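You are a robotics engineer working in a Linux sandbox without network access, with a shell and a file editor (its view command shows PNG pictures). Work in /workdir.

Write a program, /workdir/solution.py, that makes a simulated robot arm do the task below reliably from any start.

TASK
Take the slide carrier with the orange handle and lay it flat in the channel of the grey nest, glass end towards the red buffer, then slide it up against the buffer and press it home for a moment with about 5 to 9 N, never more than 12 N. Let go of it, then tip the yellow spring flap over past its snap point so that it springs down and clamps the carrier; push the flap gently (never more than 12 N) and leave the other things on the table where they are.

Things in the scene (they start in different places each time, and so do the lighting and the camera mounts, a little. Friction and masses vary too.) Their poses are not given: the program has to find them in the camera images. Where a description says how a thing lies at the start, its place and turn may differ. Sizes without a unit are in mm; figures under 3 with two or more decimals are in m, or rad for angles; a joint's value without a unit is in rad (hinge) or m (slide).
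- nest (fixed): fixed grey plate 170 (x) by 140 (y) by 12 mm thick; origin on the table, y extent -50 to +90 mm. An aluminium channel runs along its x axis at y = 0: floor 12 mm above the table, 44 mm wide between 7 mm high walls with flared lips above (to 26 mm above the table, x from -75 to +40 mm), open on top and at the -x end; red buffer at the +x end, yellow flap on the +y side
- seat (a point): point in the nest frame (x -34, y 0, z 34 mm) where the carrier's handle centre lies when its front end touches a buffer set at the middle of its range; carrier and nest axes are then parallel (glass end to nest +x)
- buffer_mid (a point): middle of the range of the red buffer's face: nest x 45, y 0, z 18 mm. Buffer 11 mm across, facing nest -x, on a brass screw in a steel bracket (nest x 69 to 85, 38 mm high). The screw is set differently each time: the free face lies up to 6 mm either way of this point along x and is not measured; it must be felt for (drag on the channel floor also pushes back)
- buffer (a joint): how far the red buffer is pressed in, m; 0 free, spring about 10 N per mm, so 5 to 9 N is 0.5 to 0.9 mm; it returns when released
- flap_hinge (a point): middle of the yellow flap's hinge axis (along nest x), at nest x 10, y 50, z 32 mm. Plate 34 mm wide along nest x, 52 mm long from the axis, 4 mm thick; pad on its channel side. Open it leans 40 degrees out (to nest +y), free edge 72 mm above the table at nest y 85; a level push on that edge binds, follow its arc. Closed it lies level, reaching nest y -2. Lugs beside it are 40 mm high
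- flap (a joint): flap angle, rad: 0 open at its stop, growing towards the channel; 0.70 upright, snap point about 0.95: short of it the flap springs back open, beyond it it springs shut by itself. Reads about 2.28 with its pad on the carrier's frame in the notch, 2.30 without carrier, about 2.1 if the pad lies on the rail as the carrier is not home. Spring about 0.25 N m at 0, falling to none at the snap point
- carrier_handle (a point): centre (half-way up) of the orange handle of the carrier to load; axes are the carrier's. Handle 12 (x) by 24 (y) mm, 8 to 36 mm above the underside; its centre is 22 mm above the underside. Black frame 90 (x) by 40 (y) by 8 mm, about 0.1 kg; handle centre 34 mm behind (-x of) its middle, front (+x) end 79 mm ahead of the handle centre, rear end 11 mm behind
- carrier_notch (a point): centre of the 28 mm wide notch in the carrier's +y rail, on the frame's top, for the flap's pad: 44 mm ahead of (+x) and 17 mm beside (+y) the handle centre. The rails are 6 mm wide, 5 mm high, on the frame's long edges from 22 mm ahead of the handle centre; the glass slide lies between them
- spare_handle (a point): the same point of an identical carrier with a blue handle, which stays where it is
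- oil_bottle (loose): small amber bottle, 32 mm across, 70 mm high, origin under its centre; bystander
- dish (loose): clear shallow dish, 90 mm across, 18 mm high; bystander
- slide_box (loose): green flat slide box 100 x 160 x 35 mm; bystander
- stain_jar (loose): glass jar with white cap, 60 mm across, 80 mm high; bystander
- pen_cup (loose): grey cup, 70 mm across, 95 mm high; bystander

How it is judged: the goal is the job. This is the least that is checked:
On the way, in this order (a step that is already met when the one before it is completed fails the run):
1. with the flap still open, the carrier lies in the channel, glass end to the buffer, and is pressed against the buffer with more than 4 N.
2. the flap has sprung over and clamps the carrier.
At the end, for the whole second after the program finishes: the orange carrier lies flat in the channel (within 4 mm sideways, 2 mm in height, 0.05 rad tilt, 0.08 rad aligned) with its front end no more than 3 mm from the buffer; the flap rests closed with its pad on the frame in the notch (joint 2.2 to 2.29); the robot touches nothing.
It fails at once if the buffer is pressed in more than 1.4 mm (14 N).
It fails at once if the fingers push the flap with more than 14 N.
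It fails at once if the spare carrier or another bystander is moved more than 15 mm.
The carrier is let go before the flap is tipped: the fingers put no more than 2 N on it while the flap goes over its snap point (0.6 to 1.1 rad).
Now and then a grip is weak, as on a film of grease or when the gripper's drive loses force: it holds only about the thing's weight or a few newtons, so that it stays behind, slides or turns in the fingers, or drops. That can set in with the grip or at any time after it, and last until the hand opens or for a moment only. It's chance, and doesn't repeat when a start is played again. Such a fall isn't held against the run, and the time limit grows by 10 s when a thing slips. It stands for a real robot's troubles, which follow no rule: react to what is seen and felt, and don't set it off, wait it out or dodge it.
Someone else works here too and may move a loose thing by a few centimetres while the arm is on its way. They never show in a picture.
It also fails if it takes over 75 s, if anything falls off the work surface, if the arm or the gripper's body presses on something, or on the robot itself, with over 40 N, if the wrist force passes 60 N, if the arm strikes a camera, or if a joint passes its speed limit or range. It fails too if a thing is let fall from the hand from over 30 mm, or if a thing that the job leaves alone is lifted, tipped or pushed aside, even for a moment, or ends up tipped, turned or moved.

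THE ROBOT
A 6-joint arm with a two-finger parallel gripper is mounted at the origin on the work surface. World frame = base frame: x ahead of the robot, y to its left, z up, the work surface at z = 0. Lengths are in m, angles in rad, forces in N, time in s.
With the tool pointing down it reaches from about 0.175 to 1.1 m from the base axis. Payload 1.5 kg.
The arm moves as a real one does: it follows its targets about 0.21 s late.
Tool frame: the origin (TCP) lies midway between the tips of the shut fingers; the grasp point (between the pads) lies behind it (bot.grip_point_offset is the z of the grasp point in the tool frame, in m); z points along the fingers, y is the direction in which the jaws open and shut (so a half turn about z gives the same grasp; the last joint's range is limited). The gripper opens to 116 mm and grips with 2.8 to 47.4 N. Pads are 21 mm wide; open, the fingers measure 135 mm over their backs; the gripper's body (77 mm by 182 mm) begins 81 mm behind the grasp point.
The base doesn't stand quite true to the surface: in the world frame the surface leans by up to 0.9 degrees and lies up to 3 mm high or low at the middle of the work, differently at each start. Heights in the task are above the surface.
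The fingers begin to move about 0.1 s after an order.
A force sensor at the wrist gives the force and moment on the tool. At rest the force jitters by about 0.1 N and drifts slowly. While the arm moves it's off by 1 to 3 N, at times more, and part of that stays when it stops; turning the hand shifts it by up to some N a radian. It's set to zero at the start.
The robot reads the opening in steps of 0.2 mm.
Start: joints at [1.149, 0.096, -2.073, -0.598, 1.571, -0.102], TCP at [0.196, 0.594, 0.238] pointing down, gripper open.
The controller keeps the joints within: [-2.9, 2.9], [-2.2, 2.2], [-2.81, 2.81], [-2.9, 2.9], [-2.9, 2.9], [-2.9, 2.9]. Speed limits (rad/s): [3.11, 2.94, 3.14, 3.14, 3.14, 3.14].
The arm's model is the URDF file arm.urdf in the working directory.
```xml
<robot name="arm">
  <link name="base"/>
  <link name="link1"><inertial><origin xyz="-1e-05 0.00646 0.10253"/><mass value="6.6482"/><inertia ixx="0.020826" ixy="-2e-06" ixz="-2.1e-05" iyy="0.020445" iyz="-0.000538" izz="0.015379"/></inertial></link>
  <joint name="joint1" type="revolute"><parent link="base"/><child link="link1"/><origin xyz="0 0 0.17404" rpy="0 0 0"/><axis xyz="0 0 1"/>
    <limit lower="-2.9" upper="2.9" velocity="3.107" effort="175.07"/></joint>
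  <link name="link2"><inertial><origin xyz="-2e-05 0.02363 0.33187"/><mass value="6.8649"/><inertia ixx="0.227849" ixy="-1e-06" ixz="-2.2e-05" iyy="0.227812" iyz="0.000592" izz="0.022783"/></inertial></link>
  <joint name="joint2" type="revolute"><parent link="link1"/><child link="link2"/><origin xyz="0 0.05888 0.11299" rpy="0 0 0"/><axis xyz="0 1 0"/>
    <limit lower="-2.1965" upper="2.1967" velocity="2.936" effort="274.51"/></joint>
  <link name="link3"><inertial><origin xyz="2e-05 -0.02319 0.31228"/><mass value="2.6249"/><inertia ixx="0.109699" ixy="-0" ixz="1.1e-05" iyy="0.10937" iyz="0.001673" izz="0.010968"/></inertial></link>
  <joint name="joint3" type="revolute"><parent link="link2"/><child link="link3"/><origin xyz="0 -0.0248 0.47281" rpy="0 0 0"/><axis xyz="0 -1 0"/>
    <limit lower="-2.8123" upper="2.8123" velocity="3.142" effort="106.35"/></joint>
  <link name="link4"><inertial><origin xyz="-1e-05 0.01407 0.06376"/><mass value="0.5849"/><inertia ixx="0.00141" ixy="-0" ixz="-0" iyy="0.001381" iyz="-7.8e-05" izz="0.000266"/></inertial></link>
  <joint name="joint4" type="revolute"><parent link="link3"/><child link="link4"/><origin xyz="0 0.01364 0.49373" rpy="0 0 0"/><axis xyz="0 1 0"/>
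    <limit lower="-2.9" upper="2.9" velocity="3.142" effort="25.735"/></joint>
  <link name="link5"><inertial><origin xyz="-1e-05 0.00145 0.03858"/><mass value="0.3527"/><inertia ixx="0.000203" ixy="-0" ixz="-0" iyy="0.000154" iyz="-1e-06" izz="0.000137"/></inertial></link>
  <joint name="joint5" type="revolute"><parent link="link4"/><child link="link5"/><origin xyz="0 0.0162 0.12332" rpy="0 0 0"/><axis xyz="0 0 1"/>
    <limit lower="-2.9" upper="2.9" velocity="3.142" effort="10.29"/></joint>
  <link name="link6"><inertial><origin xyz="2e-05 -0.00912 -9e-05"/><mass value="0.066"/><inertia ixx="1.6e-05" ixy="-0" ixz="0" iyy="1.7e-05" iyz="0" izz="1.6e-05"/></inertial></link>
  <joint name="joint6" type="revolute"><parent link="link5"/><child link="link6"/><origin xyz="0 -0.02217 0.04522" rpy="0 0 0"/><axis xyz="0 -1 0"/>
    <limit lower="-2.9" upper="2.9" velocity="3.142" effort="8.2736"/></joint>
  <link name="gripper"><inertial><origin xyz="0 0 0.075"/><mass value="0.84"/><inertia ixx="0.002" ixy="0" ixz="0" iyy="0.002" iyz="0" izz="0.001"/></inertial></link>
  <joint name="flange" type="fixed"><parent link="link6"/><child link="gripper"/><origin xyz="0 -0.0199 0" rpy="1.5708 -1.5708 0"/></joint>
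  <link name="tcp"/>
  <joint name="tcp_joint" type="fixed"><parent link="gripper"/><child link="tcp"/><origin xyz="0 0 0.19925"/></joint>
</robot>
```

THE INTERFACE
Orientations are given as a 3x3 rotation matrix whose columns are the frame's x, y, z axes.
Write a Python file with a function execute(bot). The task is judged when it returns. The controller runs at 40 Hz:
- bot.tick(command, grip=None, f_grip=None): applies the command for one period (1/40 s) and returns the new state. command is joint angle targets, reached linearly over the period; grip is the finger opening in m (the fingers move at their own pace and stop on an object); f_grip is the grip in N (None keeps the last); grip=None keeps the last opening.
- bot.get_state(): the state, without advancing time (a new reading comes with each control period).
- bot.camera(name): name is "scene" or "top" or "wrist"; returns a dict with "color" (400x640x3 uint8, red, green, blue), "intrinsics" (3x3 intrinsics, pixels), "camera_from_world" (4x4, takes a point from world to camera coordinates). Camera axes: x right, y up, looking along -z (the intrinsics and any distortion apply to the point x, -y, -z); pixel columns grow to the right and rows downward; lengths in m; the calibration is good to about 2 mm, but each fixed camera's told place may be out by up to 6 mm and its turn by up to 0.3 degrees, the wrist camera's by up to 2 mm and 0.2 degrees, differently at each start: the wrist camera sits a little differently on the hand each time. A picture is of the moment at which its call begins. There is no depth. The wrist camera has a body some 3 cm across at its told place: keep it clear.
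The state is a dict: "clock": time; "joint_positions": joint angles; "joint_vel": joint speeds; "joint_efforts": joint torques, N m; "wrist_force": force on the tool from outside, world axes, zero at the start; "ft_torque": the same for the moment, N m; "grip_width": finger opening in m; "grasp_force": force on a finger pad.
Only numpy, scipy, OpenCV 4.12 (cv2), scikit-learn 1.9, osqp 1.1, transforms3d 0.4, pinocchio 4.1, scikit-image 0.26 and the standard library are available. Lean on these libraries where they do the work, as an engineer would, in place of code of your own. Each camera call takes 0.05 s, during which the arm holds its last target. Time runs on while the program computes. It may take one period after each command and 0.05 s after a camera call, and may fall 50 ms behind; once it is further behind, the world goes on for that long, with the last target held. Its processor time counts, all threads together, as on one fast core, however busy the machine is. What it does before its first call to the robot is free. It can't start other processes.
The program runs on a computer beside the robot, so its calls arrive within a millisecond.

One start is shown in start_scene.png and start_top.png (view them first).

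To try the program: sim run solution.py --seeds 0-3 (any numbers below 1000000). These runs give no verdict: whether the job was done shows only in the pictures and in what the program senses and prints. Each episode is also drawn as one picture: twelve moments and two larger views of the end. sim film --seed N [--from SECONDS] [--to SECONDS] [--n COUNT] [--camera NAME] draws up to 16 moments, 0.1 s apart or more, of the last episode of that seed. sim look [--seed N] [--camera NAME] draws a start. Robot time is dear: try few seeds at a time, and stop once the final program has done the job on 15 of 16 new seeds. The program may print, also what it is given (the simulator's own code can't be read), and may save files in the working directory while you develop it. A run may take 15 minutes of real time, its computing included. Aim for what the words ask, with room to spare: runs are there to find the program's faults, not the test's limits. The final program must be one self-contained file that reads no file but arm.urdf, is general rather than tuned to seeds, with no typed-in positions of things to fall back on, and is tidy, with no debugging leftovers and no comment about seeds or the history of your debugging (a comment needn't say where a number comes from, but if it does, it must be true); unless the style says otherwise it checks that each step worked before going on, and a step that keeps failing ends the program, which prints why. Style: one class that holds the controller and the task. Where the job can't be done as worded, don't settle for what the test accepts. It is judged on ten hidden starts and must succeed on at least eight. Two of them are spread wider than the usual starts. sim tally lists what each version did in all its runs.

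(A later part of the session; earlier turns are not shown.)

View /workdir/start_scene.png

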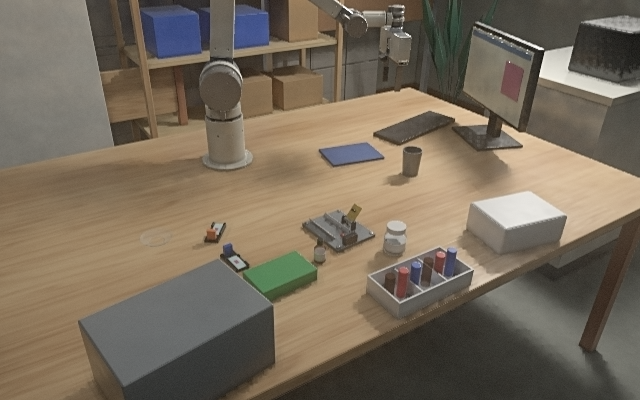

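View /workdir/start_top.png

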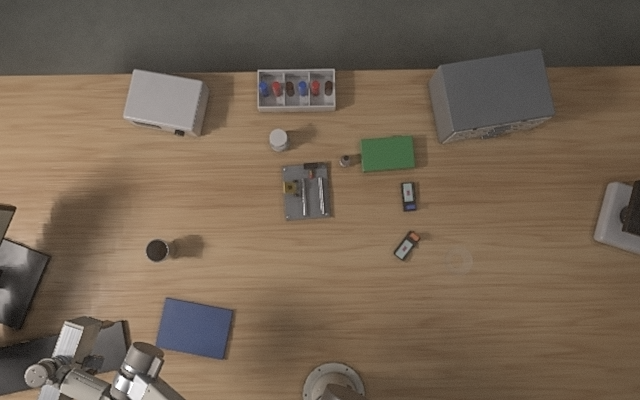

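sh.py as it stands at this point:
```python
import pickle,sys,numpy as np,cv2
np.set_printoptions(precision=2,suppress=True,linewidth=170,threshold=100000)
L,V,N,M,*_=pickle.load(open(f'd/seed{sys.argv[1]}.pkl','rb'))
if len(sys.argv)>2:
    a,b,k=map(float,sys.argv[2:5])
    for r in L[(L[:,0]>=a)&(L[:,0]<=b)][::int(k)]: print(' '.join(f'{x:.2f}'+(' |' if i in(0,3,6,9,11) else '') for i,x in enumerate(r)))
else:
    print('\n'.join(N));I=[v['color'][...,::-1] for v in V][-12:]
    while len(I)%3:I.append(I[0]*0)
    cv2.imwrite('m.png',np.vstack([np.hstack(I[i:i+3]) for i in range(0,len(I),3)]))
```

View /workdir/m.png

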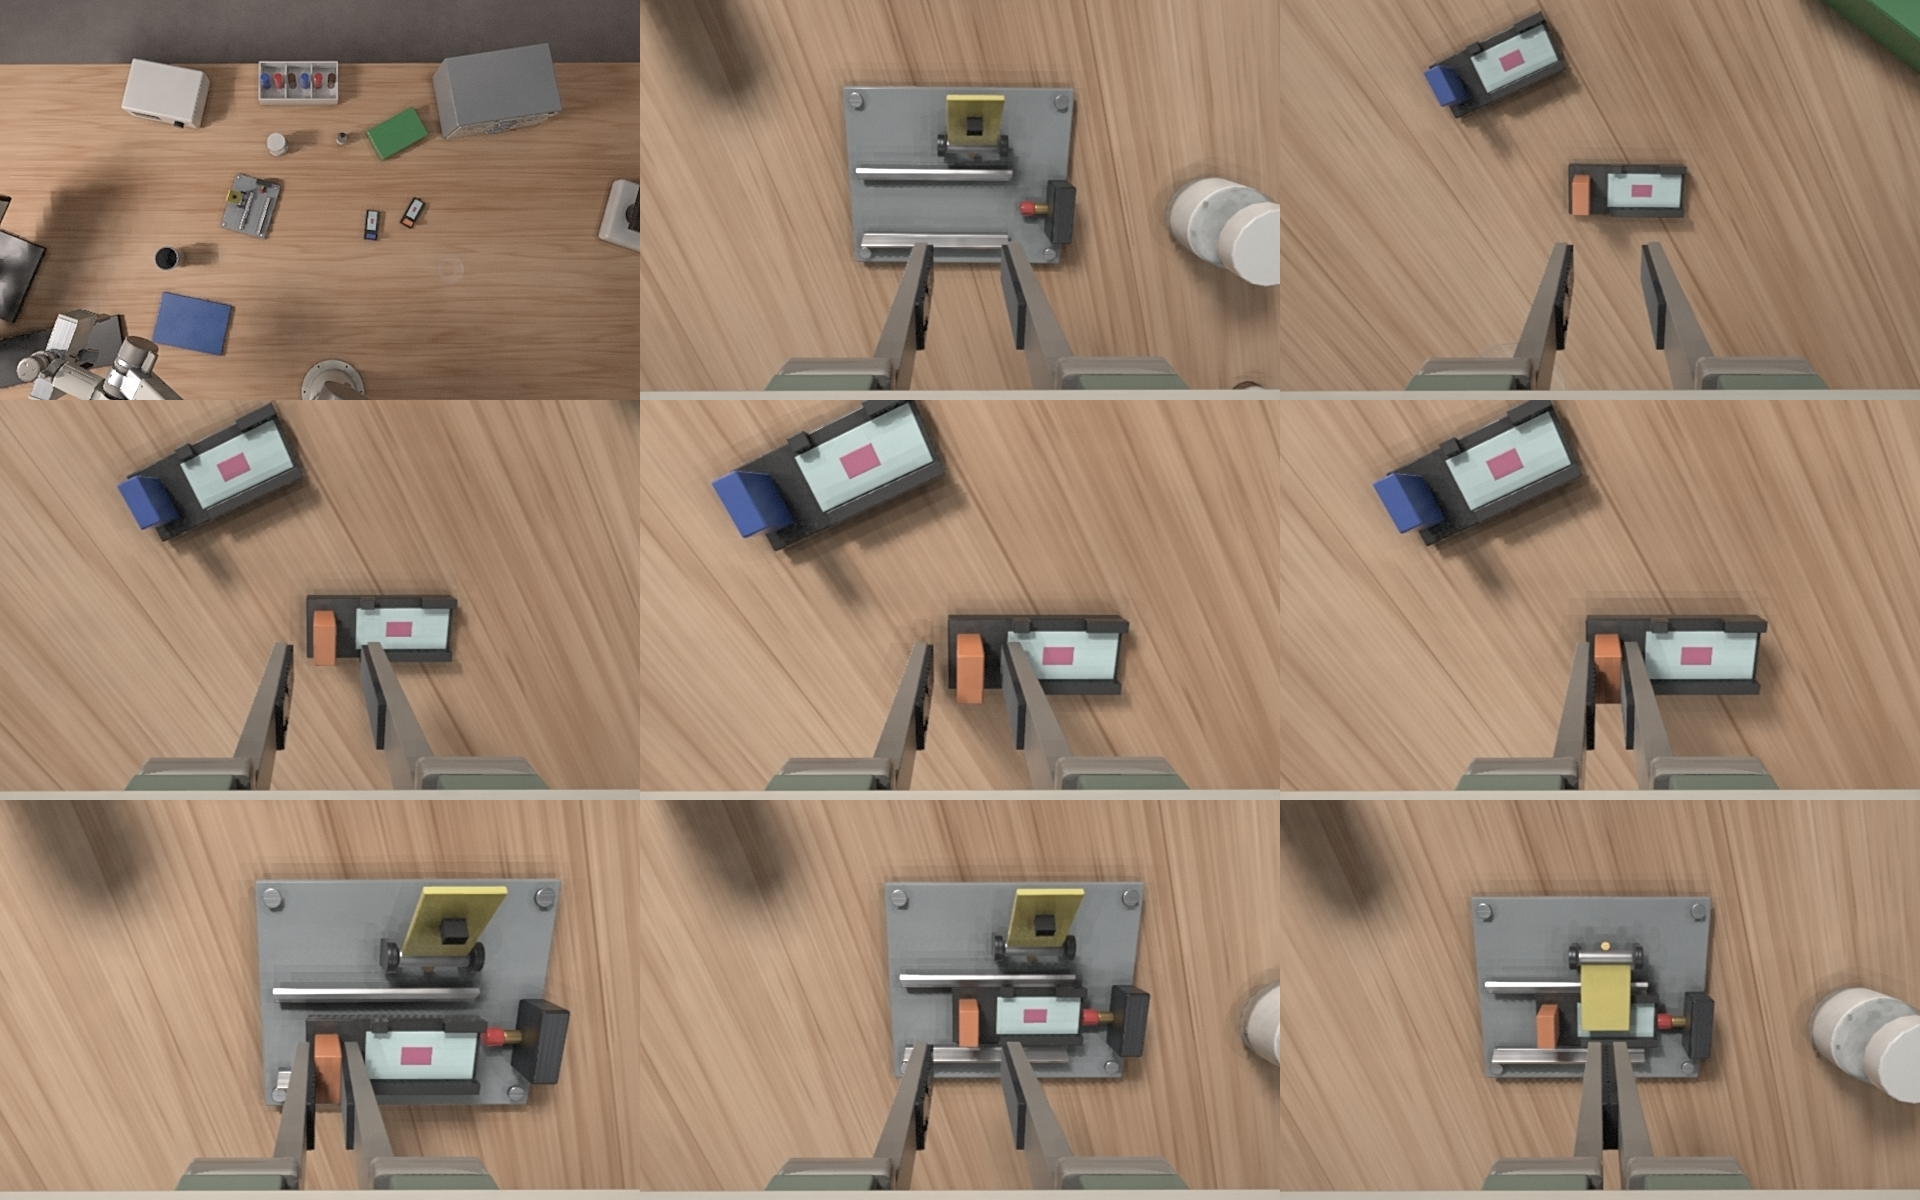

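```bash
cd /workdir; python sh.py 0 7.7 9.4 5;echo; python sh.py 0 13 40 7
```

View /workdir/pics/film_3_0.png

```text
7.71 | 85.87 -451.92 14.26 | 84.78 -451.26 14.06 | 0.18 0.33 0.05 | 34.03 0.00 | 0.01 -0.05 -0.01
7.88 | 85.87 -451.92 14.26 | 84.81 -451.27 13.94 | 0.35 0.35 0.14 | 34.03 0.00 | 0.01 -0.04 -0.01
8.01 | 85.87 -451.92 14.26 | 84.75 -451.25 13.80 | 0.31 0.23 -0.01 | 25.86 0.00 | 0.00 -0.05 -0.01
8.13 | 85.87 -451.92 14.26 | 84.75 -451.25 13.75 | 0.28 0.28 1.10 | 11.93 35.00 | 0.02 0.10 -0.00
8.26 | 85.87 -451.92 14.26 | 84.76 -451.25 13.75 | 0.08 0.50 1.17 | 11.93 34.99 | 0.05 0.08 -0.01
8.38 | 85.88 -451.92 14.49 | 84.77 -451.25 13.75 | -0.03 0.45 1.12 | 11.93 34.99 | 0.04 0.09 -0.01
8.51 | 85.88 -451.90 17.38 | 84.99 -451.31 13.85 | 0.11 0.51 -0.93 | 11.93 34.99 | 0.02 -0.00 -0.01
8.63 | 85.88 -451.87 23.26 | 85.54 -451.45 14.22 | 0.34 -0.07 -1.51 | 11.93 34.99 | 0.02 0.00 -0.01
8.76 | 85.89 -451.83 29.14 | 85.19 -451.34 17.52 | 0.82 0.67 -1.28 | 11.93 34.99 | 0.00 -0.01 -0.01
8.88 | 85.89 -451.82 32.03 | 86.46 -451.63 25.09 | -0.22 0.02 -1.74 | 11.93 34.99 | 0.02 -0.01 -0.01
9.01 | 85.89 -451.82 32.26 | 87.34 -451.82 30.76 | 0.14 -0.17 -0.28 | 11.93 34.99 | -0.01 -0.01 -0.00
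9.13 | 85.89 -451.82 32.26 | 87.34 -451.82 32.56 | -0.02 -0.16 -0.98 | 11.93 34.99 | 0.00 -0.01 0.00
9.26 | 85.89 -451.82 32.26 | 87.03 -451.73 32.56 | -0.00 0.00 -1.11 | 11.93 34.99 | 0.01 0.00 0.00

13.01 | -45.56 0.86 55.86 | -45.73 0.65 55.81 | -0.78 -0.21 -0.79 | 11.93 34.99 | -0.01 0.03 -0.00
13.23 | -45.58 1.11 56.39 | -45.43 1.22 56.67 | -0.06 0.06 -0.10 | 11.93 34.99 | -0.01 0.03 -0.00
13.41 | -45.59 1.09 55.06 | -45.31 1.30 56.76 | -0.14 0.01 -0.11 | 11.93 34.99 | 0.00 0.04 0.00
13.58 | -45.60 1.04 50.72 | -45.25 1.35 55.28 | -0.35 0.09 -0.10 | 11.93 34.99 | -0.02 0.03 0.01
13.76 | -45.63 0.95 44.14 | -45.12 1.42 51.33 | -0.23 0.12 -0.01 | 11.93 34.99 | 0.00 0.02 0.00
13.93 | -45.66 0.87 37.56 | -45.13 1.50 45.14 | -0.65 -0.35 0.04 | 11.93 34.99 | -0.01 0.04 0.01
14.11 | -45.67 0.82 33.22 | -45.21 1.41 38.72 | -0.34 0.34 0.49 | 11.93 34.99 | -0.01 0.04 -0.00
14.28 | -45.68 0.80 31.90 | -45.33 1.41 34.28 | -0.11 0.01 -0.05 | 11.93 34.99 | -0.04 0.01 0.00
14.46 | -45.68 0.80 31.88 | -45.33 1.38 32.63 | -0.22 -0.95 -0.14 | 11.93 34.99 | -0.25 0.03 0.01
14.63 | -45.68 0.80 31.88 | -45.27 1.40 32.44 | -0.42 -1.87 0.22 | 11.93 34.99 | -0.43 0.09 0.01
14.81 | -45.68 0.80 31.88 | -45.24 1.40 32.37 | -0.40 -2.07 0.35 | 11.93 34.99 | -0.50 0.08 0.01
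14.98 | -45.68 0.80 31.75 | -45.23 1.40 32.31 | 0.01 -0.04 0.05 | 11.93 34.99 | -0.52 0.06 0.00
15.16 | -45.68 0.80 31.32 | -45.22 1.40 32.18 | -0.03 -0.10 0.06 | 11.93 34.99 | -0.53 0.03 0.01
15.33 | -45.68 0.80 30.88 | -45.24 1.40 31.76 | 0.10 0.06 -0.06 | 11.93 34.99 | -0.48 0.03 0.01
15.51 | -45.68 0.80 30.44 | -45.66 1.34 31.14 | 0.10 1.88 -0.26 | 11.93 34.99 | -0.01 0.04 0.00
15.68 | -45.68 0.80 30.00 | -45.93 1.17 30.52 | 0.57 2.21 -0.62 | 11.93 34.99 | -0.01 0.02 -0.00
15.86 | -45.68 0.80 29.57 | -45.98 1.13 30.05 | 0.34 2.40 -0.52 | 11.93 34.99 | -0.00 0.03 0.00
16.03 | -45.68 0.80 29.13 | -46.02 1.10 29.59 | 0.22 2.39 -0.33 | 11.93 34.99 | 0.00 0.04 0.01
16.21 | -45.68 0.80 28.69 | -46.05 1.08 29.13 | 0.21 2.25 -0.48 | 11.93 34.99 | -0.01 0.04 0.01
16.38 | -45.68 0.80 28.25 | -46.06 1.07 28.68 | 0.10 2.20 -0.37 | 11.93 34.99 | -0.00 0.04 -0.01
16.56 | -45.68 0.80 27.82 | -46.09 1.04 28.22 | 0.08 2.35 -0.41 | 11.93 34.99 | 0.00 0.04 0.00
16.73 | -45.68 0.80 27.38 | -46.04 0.94 27.77 | -0.02 2.55 -0.17 | 11.93 34.99 | -0.02 0.04 -0.00
16.91 | -45.68 0.85 27.23 | -45.79 1.11 27.68 | -0.90 1.82 4.32 | 11.93 35.00 | -0.20 0.30 -0.02
17.08 | -45.68 0.91 27.46 | -45.70 1.15 27.67 | -1.73 1.57 6.65 | 11.93 35.00 | -0.30 0.43 -0.04
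17.26 | -45.68 0.96 27.74 | -45.70 1.15 27.67 | -1.75 1.52 6.66 | 11.93 35.00 | -0.31 0.42 -0.04
17.43 | -45.37 1.01 28.02 | -45.70 1.15 27.67 | -1.72 1.56 6.53 | 11.93 35.00 | -0.31 0.43 -0.04
17.61 | -44.93 1.06 28.29 | -45.69 1.15 27.67 | -1.83 1.57 6.60 | 11.93 35.00 | -0.31 0.43 -0.03
17.78 | -44.49 1.10 28.57 | -45.70 1.15 27.67 | -1.78 1.52 6.59 | 11.93 35.00 | -0.29 0.43 -0.03
17.96 | -44.05 1.15 28.84 | -45.69 1.15 27.68 | -1.41 1.60 6.26 | 11.93 35.00 | -0.30 0.36 -0.05
18.13 | -43.62 1.20 29.09 | -45.68 1.14 27.67 | -1.08 1.61 6.06 | 11.93 35.00 | -0.28 0.28 -0.05
18.31 | -43.18 1.25 29.34 | -45.67 1.14 27.68 | -0.78 1.58 5.90 | 11.93 35.00 | -0.27 0.22 -0.04
18.48 | -42.74 1.31 29.58 | -45.67 1.14 27.68 | -0.71 1.54 5.75 | 11.93 34.99 | -0.27 0.20 -0.04
18.66 | -42.30 1.43 29.82 | -45.42 0.91 27.70 | -0.69 3.29 5.15 | 11.93 34.99 | 0.12 0.20 0.00
18.83 | -41.87 1.63 30.09 | -45.06 0.69 27.67 | -1.64 3.07 6.62 | 11.93 35.00 | -0.01 0.31 -0.01
19.01 | -41.43 1.79 30.35 | -44.86 0.64 27.66 | -1.36 2.52 5.53 | 11.93 35.00 | -0.03 0.26 -0.01
19.18 | -40.99 1.91 30.56 | -44.51 0.59 27.66 | -1.42 2.34 4.54 | 11.93 35.01 | -0.03 0.15 -0.01
19.36 | -40.55 2.03 30.63 | -43.23 0.72 27.97 | -0.25 2.00 -0.34 | 11.93 34.99 | -0.02 0.03 -0.00
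19.53 | -40.12 2.13 30.53 | -41.87 1.12 28.58 | 0.15 2.20 -0.52 | 11.93 34.99 | 0.01 0.02 -0.00
19.71 | -39.68 2.25 30.43 | -40.75 1.43 29.45 | -0.19 1.42 -0.66 | 11.93 34.99 | -0.28 0.08 0.01
19.88 | -39.24 2.25 30.32 | -40.26 1.45 29.82 | -0.65 -0.26 -0.71 | 11.93 34.99 | -0.61 0.19 0.02
20.06 | -38.80 2.24 30.22 | -39.72 1.48 30.03 | -0.94 -1.74 -0.80 | 11.93 34.99 | -0.97 0.29 0.03
20.23 | -38.37 2.12 30.11 | -39.16 1.49 30.25 | -1.42 -2.95 -0.79 | 11.93 35.00 | -1.23 0.36 0.03
20.41 | -37.93 1.95 30.00 | -38.60 1.48 30.47 | -1.22 -2.77 -0.81 | 11.93 35.00 | -1.20 0.34 0.03
20.58 | -37.49 1.81 29.89 | -37.99 1.47 30.72 | -0.91 -2.50 -0.89 | 11.93 35.00 | -1.13 0.32 0.04
20.76 | -37.05 1.67 29.76 | -37.39 1.48 30.96 | -1.19 -2.68 -1.13 | 11.93 35.00 | -1.17 0.34 0.03
20.93 | -36.62 1.53 29.65 | -36.80 1.47 31.20 | -1.11 -2.56 -1.06 | 11.93 34.99 | -1.11 0.33 0.02
21.11 | -36.18 1.38 29.53 | -36.19 1.46 31.44 | -0.94 -2.60 -0.78 | 11.93 35.00 | -1.14 0.33 0.02
21.28 | -35.74 1.25 29.42 | -35.58 1.46 31.70 | -1.09 -2.39 -0.70 | 11.93 34.99 | -1.16 0.34 0.02
21.46 | -35.30 1.14 29.34 | -35.02 1.45 31.45 | -0.91 -2.00 0.17 | 11.93 34.99 | -1.01 0.22 0.02
21.63 | -34.87 1.10 29.28 | -34.66 1.43 30.44 | -0.03 -0.08 -0.13 | 11.93 34.99 | -0.57 0.07 0.02
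21.81 | -34.43 1.10 29.20 | -34.66 1.41 29.67 | 0.28 1.06 -0.21 | 11.93 34.99 | -0.35 0.02 -0.00
21.98 | -33.99 1.13 29.13 | -34.55 1.40 29.31 | -0.01 1.94 -0.34 | 11.93 34.99 | -0.12 0.07 0.02
22.16 | -33.55 1.23 29.04 | -34.15 1.39 29.17 | -0.03 2.26 -0.52 | 11.93 34.99 | -0.04 0.05 -0.00
22.33 | -33.12 1.34 28.95 | -33.72 1.38 29.05 | 0.11 2.41 -0.43 | 11.93 34.99 | -0.05 0.05 0.01
22.51 | -32.68 1.46 28.85 | -33.30 1.40 28.91 | -0.10 1.95 -0.33 | 11.93 34.99 | -0.13 0.06 0.00
22.68 | -32.24 1.52 28.77 | -32.91 1.41 28.77 | -0.22 1.23 -0.39 | 11.93 34.99 | -0.28 0.10 0.01
22.86 | -31.80 1.52 28.68 | -32.47 1.43 28.66 | -0.17 0.94 -0.50 | 11.93 34.99 | -0.42 0.16 0.01
23.03 | -31.37 1.52 28.58 | -32.02 1.44 28.58 | -0.67 0.11 -0.34 | 11.93 34.99 | -0.55 0.18 0.02
23.21 | -30.93 1.52 28.50 | -31.50 1.45 28.54 | -0.80 -0.01 -0.58 | 11.93 34.99 | -0.57 0.19 0.03
23.38 | -30.49 1.52 28.41 | -30.96 1.45 28.51 | -0.74 -0.59 -0.39 | 11.93 34.99 | -0.70 0.22 0.02
23.56 | -30.05 1.52 28.32 | -30.48 1.46 28.44 | -0.76 -0.80 -0.45 | 11.93 34.99 | -0.78 0.25 0.02
23.73 | -29.62 1.50 28.24 | -30.10 1.46 28.34 | -1.93 -1.59 0.30 | 11.93 34.99 | -0.87 0.47 0.02
23.91 | -29.23 1.46 28.20 | -29.91 1.46 28.18 | -3.49 -1.59 0.83 | 11.93 34.99 | -0.87 0.82 0.02
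24.08 | -29.04 1.42 28.18 | -29.77 1.45 28.05 | -4.79 -1.26 1.18 | 11.93 34.99 | -0.82 1.05 0.01
24.26 | -28.90 1.41 28.19 | -29.70 1.45 27.99 | -5.35 -1.11 1.54 | 11.93 34.99 | -0.78 1.17 0.01
24.43 | -28.79 1.40 28.20 | -29.66 1.44 27.95 | -5.88 -1.05 1.75 | 11.93 34.99 | -0.76 1.26 -0.01
24.61 | -28.70 1.40 28.22 | -29.62 1.45 27.94 | -6.20 -0.93 1.82 | 11.93 34.99 | -0.75 1.35 -0.01
24.78 | -28.63 1.40 28.24 | -29.58 1.44 27.94 | -6.67 -0.92 1.69 | 11.93 34.99 | -0.73 1.41 -0.01
24.96 | -28.57 1.40 28.27 | -29.57 1.45 27.93 | -6.85 -0.82 1.66 | 11.93 34.99 | -0.73 1.44 -0.00
25.13 | -28.53 1.40 28.28 | -29.55 1.44 27.93 | -6.92 -0.82 1.51 | 11.93 34.99 | -0.73 1.47 -0.01
25.31 | -28.48 1.40 28.30 | -29.54 1.44 27.92 | -6.71 -0.64 2.24 | 11.93 34.99 | -0.68 1.46 -0.02
25.48 | -28.44 1.40 28.34 | -29.52 1.44 27.92 | -7.18 -0.68 2.11 | 11.93 34.99 | -0.69 1.50 -0.01
25.66 | -28.41 1.40 28.38 | -29.52 1.43 27.91 | -7.11 -0.55 2.03 | 11.93 34.99 | -0.67 1.49 -0.02
25.83 | -28.38 1.40 28.42 | -29.51 1.44 27.92 | -7.12 -0.48 2.03 | 11.93 34.99 | -0.65 1.51 -0.02
26.01 | -28.64 1.40 28.46 | -29.51 1.44 27.92 | -7.14 -0.41 1.95 | 11.93 34.99 | -0.64 1.49 -0.01
26.18 | -28.90 1.40 28.49 | -29.51 1.44 27.92 | -7.13 -0.41 1.90 | 11.93 34.99 | -0.62 1.50 -0.01
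26.36 | -29.17 1.40 28.52 | -29.52 1.44 27.91 | -7.11 -0.42 1.95 | 11.93 34.99 | -0.62 1.50 -0.01
26.53 | -29.43 1.40 28.56 | -29.52 1.44 27.91 | -7.10 -0.41 1.94 | 11.93 34.99 | -0.63 1.50 -0.01
26.71 | -29.69 1.40 28.59 | -29.51 1.43 27.91 | -7.14 -0.41 1.88 | 11.93 34.99 | -0.63 1.50 -0.01
26.88 | -29.95 1.40 28.62 | -29.52 1.44 27.92 | -7.18 -0.42 1.94 | 11.93 34.99 | -0.63 1.50 -0.02
27.06 | -30.22 1.40 28.66 | -29.51 1.45 27.92 | -7.13 -0.45 1.96 | 11.93 34.99 | -0.63 1.50 -0.01
27.23 | -30.48 1.40 28.69 | -29.51 1.44 27.91 | -7.22 -0.43 1.88 | 11.93 34.99 | -0.63 1.50 -0.00
27.41 | -30.74 1.40 28.72 | -29.52 1.44 27.92 | -7.19 -0.46 2.00 | 11.93 34.99 | -0.64 1.49 -0.01
27.58 | -31.00 1.40 28.76 | -29.52 1.44 27.91 | -7.10 -0.46 1.93 | 11.93 34.99 | -0.62 1.50 -0.00
27.76 | -31.27 1.40 28.79 | -29.52 1.43 27.91 | -7.15 -0.37 1.92 | 11.93 34.99 | -0.63 1.50 -0.02
27.93 | -31.38 1.40 28.80 | -29.52 1.44 27.91 | -7.15 -0.48 1.96 | 11.93 34.99 | -0.63 1.49 -0.02
28.11 | -31.38 1.40 28.80 | -29.27 1.51 28.07 | 0.21 2.25 0.54 | 29.17 0.00 | -0.01 0.01 -0.00
28.28 | -31.38 1.40 28.80 | -29.28 1.52 28.10 | -0.18 2.22 0.35 | 33.81 0.00 | -0.01 0.02 0.00
28.46 | -31.38 1.40 29.15 | -28.78 1.87 29.43 | -0.13 2.05 0.52 | 34.03 0.00 | -0.01 0.01 -0.00
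28.63 | -31.37 1.44 37.98 | -28.83 1.83 30.75 | 0.33 2.31 -0.01 | 34.03 0.00 | -0.00 -0.01 -0.01
28.81 | -31.36 1.55 59.27 | -30.57 0.74 37.85 | -0.08 1.60 0.34 | 34.03 0.00 | -0.01 0.00 -0.00
28.98 | -31.34 1.67 82.53 | -31.30 1.33 57.35 | 0.53 3.18 0.73 | 34.03 0.00 | -0.00 0.01 -0.00
29.16 | -31.33 1.73 95.34 | -32.54 0.82 78.76 | 1.71 2.45 1.00 | 34.03 0.00 | -0.00 0.00 -0.01
29.33 | -31.33 1.74 96.80 | -33.92 -0.03 90.95 | -0.24 2.04 1.31 | 34.03 0.00 | -0.01 0.02 -0.01
29.51 | -31.33 1.74 96.80 | -32.44 1.01 94.96 | 0.12 2.64 0.32 | 34.03 0.00 | -0.01 -0.00 -0.00
29.68 | -31.33 1.74 96.80 | -32.00 1.33 95.62 | 0.09 2.33 0.09 | 34.03 0.00 | -0.00 0.01 -0.00
30.00 | -29.11 7.32 96.76 | -31.37 1.77 96.62 | 0.02 2.52 0.08 | 28.73 0.00 | -0.01 0.01 -0.00
30.18 | -19.00 32.71 96.56 | -28.21 8.57 99.87 | -0.18 1.40 1.56 | 6.85 0.00 | -0.05 0.02 -0.01
30.35 | -4.33 69.54 96.28 | -18.98 31.52 99.08 | 0.22 1.94 -0.20 | 0.44 0.00 | -0.03 0.01 0.01
30.52 | 6.84 97.57 96.06 | -5.51 65.15 98.44 | 0.32 2.31 0.42 | 0.44 0.00 | -0.01 -0.00 0.00
30.70 | 9.99 105.48 96.00 | 5.69 93.46 98.39 | -0.42 2.54 0.82 | 0.44 0.00 | 0.04 -0.01 0.00
30.88 | 10.00 105.50 96.00 | 9.29 103.68 97.09 | 0.08 2.78 0.68 | 0.44 0.00 | 0.01 0.00 0.00
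31.05 | 10.00 105.46 95.18 | 9.53 104.55 96.24 | 0.23 -0.59 -0.24 | 0.44 0.00 | -0.01 0.01 0.00
31.23 | 10.00 105.11 87.93 | 9.67 104.73 94.89 | 0.59 -0.31 0.29 | 0.44 0.00 | -0.00 -0.01 0.00
31.40 | 10.00 104.45 74.46 | 10.06 105.06 88.46 | -0.02 -0.78 0.10 | 0.44 0.00 | -0.01 0.00 0.00
31.57 | 10.00 103.82 61.54 | 11.60 106.31 77.50 | 0.24 -0.43 0.39 | 0.44 0.00 | 0.00 0.01 0.00
31.75 | 10.00 103.52 55.44 | 11.45 106.13 65.05 | -0.22 0.24 0.43 | 0.44 0.00 | 0.00 0.00 0.00
31.93 | 10.00 103.50 55.00 | 9.55 104.49 56.84 | 0.13 -0.50 -0.60 | 0.44 0.00 | 0.00 0.00 0.01
32.10 | 10.00 103.50 55.00 | 9.57 104.50 55.76 | 0.34 -0.29 0.01 | 0.44 0.00 | 0.01 0.00 -0.00
32.27 | 10.00 103.50 55.00 | 9.51 104.45 55.57 | 0.02 -0.06 -0.22 | 0.44 0.00 | 0.00 0.00 0.00
32.45 | 10.00 102.45 54.69 | 9.32 104.28 55.20 | -0.04 -0.01 0.01 | 0.44 0.00 | 0.00 0.00 -0.01
32.62 | 10.00 99.87 53.94 | 9.04 103.45 54.65 | 0.01 -0.25 0.17 | 0.44 0.00 | 0.01 0.01 -0.00
32.80 | 10.00 98.52 53.55 | 9.40 100.42 53.36 | -0.05 -0.11 0.36 | 0.44 0.00 | 0.00 0.01 0.00
32.98 | 10.00 97.82 54.42 | 9.61 98.51 52.55 | -0.17 -0.12 -0.06 | 0.44 0.00 | -0.00 0.01 0.00
33.15 | 10.00 96.85 55.62 | 9.49 97.48 52.00 | 0.02 0.34 -0.09 | 0.44 0.00 | 0.01 0.01 -0.01
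33.33 | 10.00 95.86 56.80 | 9.81 96.81 53.69 | 0.30 0.25 -0.13 | 0.44 0.00 | 0.01 0.01 -0.01
33.50 | 10.00 94.85 57.95 | 10.62 96.50 56.80 | -0.24 0.32 -0.08 | 0.44 0.00 | 0.01 0.01 -0.01
33.67 | 10.00 93.81 59.07 | 10.54 95.45 58.22 | 0.74 0.71 -0.72 | 0.44 0.65 | 0.27 -0.16 0.01
33.85 | 10.00 92.75 60.17 | 10.33 94.51 59.15 | 2.57 3.55 -3.51 | 0.44 1.83 | 0.79 -0.45 0.02
34.02 | 10.00 91.67 61.24 | 10.26 93.25 60.25 | 2.50 3.32 -3.29 | 0.44 1.87 | 0.79 -0.51 0.03
34.20 | 10.00 90.50 62.33 | 10.20 91.99 61.29 | 2.56 3.50 -3.68 | 0.44 1.88 | 0.81 -0.54 0.02
34.38 | 10.00 89.09 63.59 | 10.11 90.74 62.31 | 2.84 3.70 -3.43 | 0.44 1.88 | 0.81 -0.55 0.02
34.55 | 10.00 87.37 65.02 | 9.99 89.27 63.46 | 2.27 3.84 -3.22 | 0.44 1.85 | 0.79 -0.51 0.03
34.73 | 10.00 85.28 66.64 | 9.89 87.52 64.79 | 2.18 3.72 -3.23 | 0.44 1.82 | 0.79 -0.45 0.01
34.90 | 10.00 82.72 68.43 | 9.77 85.42 66.29 | 1.24 3.97 -3.51 | 0.44 1.76 | 0.77 -0.36 0.01
35.08 | 10.00 79.59 70.38 | 9.67 82.86 67.98 | 1.35 3.32 -4.13 | 0.44 1.71 | 0.74 -0.24 0.01
35.25 | 10.00 75.83 72.38 | 9.63 79.79 69.88 | 0.31 2.99 -3.50 | 0.44 1.66 | 0.72 -0.07 -0.00
35.42 | 10.00 71.87 74.14 | 9.66 76.19 71.92 | -0.13 2.93 -3.85 | 0.44 1.61 | 0.71 0.02 0.00
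35.60 | 10.00 67.84 75.59 | 9.78 72.31 73.79 | -0.20 2.74 -3.47 | 0.44 1.53 | 0.66 0.10 -0.01
35.77 | 10.00 63.76 76.72 | 9.92 68.34 75.36 | -0.35 3.08 -3.43 | 0.44 1.41 | 0.62 0.09 -0.01
35.95 | 10.00 60.05 77.03 | 10.01 64.27 76.54 | -0.46 2.66 -2.49 | 0.44 1.25 | 0.55 0.04 -0.00
36.12 | 10.00 56.51 76.81 | 9.99 60.26 76.87 | 0.45 2.26 -2.09 | 0.44 1.13 | 0.54 -0.12 0.01
36.30 | 10.00 53.02 76.26 | 9.89 56.36 76.59 | 1.32 1.43 -0.39 | 0.44 0.74 | 0.34 -0.32 0.01
36.48 | 10.00 49.61 75.39 | 9.89 52.86 76.05 | 0.53 0.49 0.12 | 0.44 0.30 | 0.11 -0.11 0.00
36.65 | 10.00 46.30 74.21 | 9.65 49.36 74.97 | -0.29 -0.16 -0.47 | 0.44 0.00 | 0.00 0.01 -0.00
36.83 | 10.00 43.13 72.73 | 9.90 46.31 74.06 | -0.04 -0.03 -0.07 | 0.44 0.00 | 0.01 0.01 0.00
37.00 | 10.00 40.15 70.95 | 10.07 43.29 72.84 | 0.31 0.18 0.06 | 0.44 0.00 | 0.01 0.02 0.00
37.17 | 10.00 38.94 70.10 | 10.18 40.55 71.68 | -0.20 -0.24 0.12 | 0.44 0.00 | -0.00 0.01 -0.01
37.35 | 10.00 38.94 70.10 | 10.22 39.25 71.13 | 0.06 -0.25 0.02 | 0.44 0.00 | -0.01 0.01 -0.00
37.52 | 10.00 37.43 72.49 | 10.31 39.20 71.15 | 0.16 -0.33 -0.05 | 0.44 0.00 | -0.00 0.01 -0.00
37.70 | 10.00 28.94 85.88 | 10.55 37.52 72.36 | 0.20 -0.27 -0.41 | 0.44 0.00 | 0.02 -0.00 0.00
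37.88 | 10.00 17.40 104.10 | 10.18 29.62 84.35 | -0.66 -0.12 0.28 | 0.44 0.00 | 0.01 0.01 0.01
38.05 | 10.00 11.00 114.21 | 10.75 19.36 102.57 | -0.80 -0.05 0.00 | 0.44 0.00 | -0.01 0.00 -0.00
38.23 | 10.00 10.50 115.00 | 10.84 12.78 113.26 | -0.19 -0.50 0.71 | 0.44 0.00 | -0.02 0.01 0.01
38.40 | 10.00 10.50 115.00 | 10.14 10.91 114.44 | 0.10 -0.34 0.03 | 0.44 0.00 | -0.01 -0.01 -0.01
```

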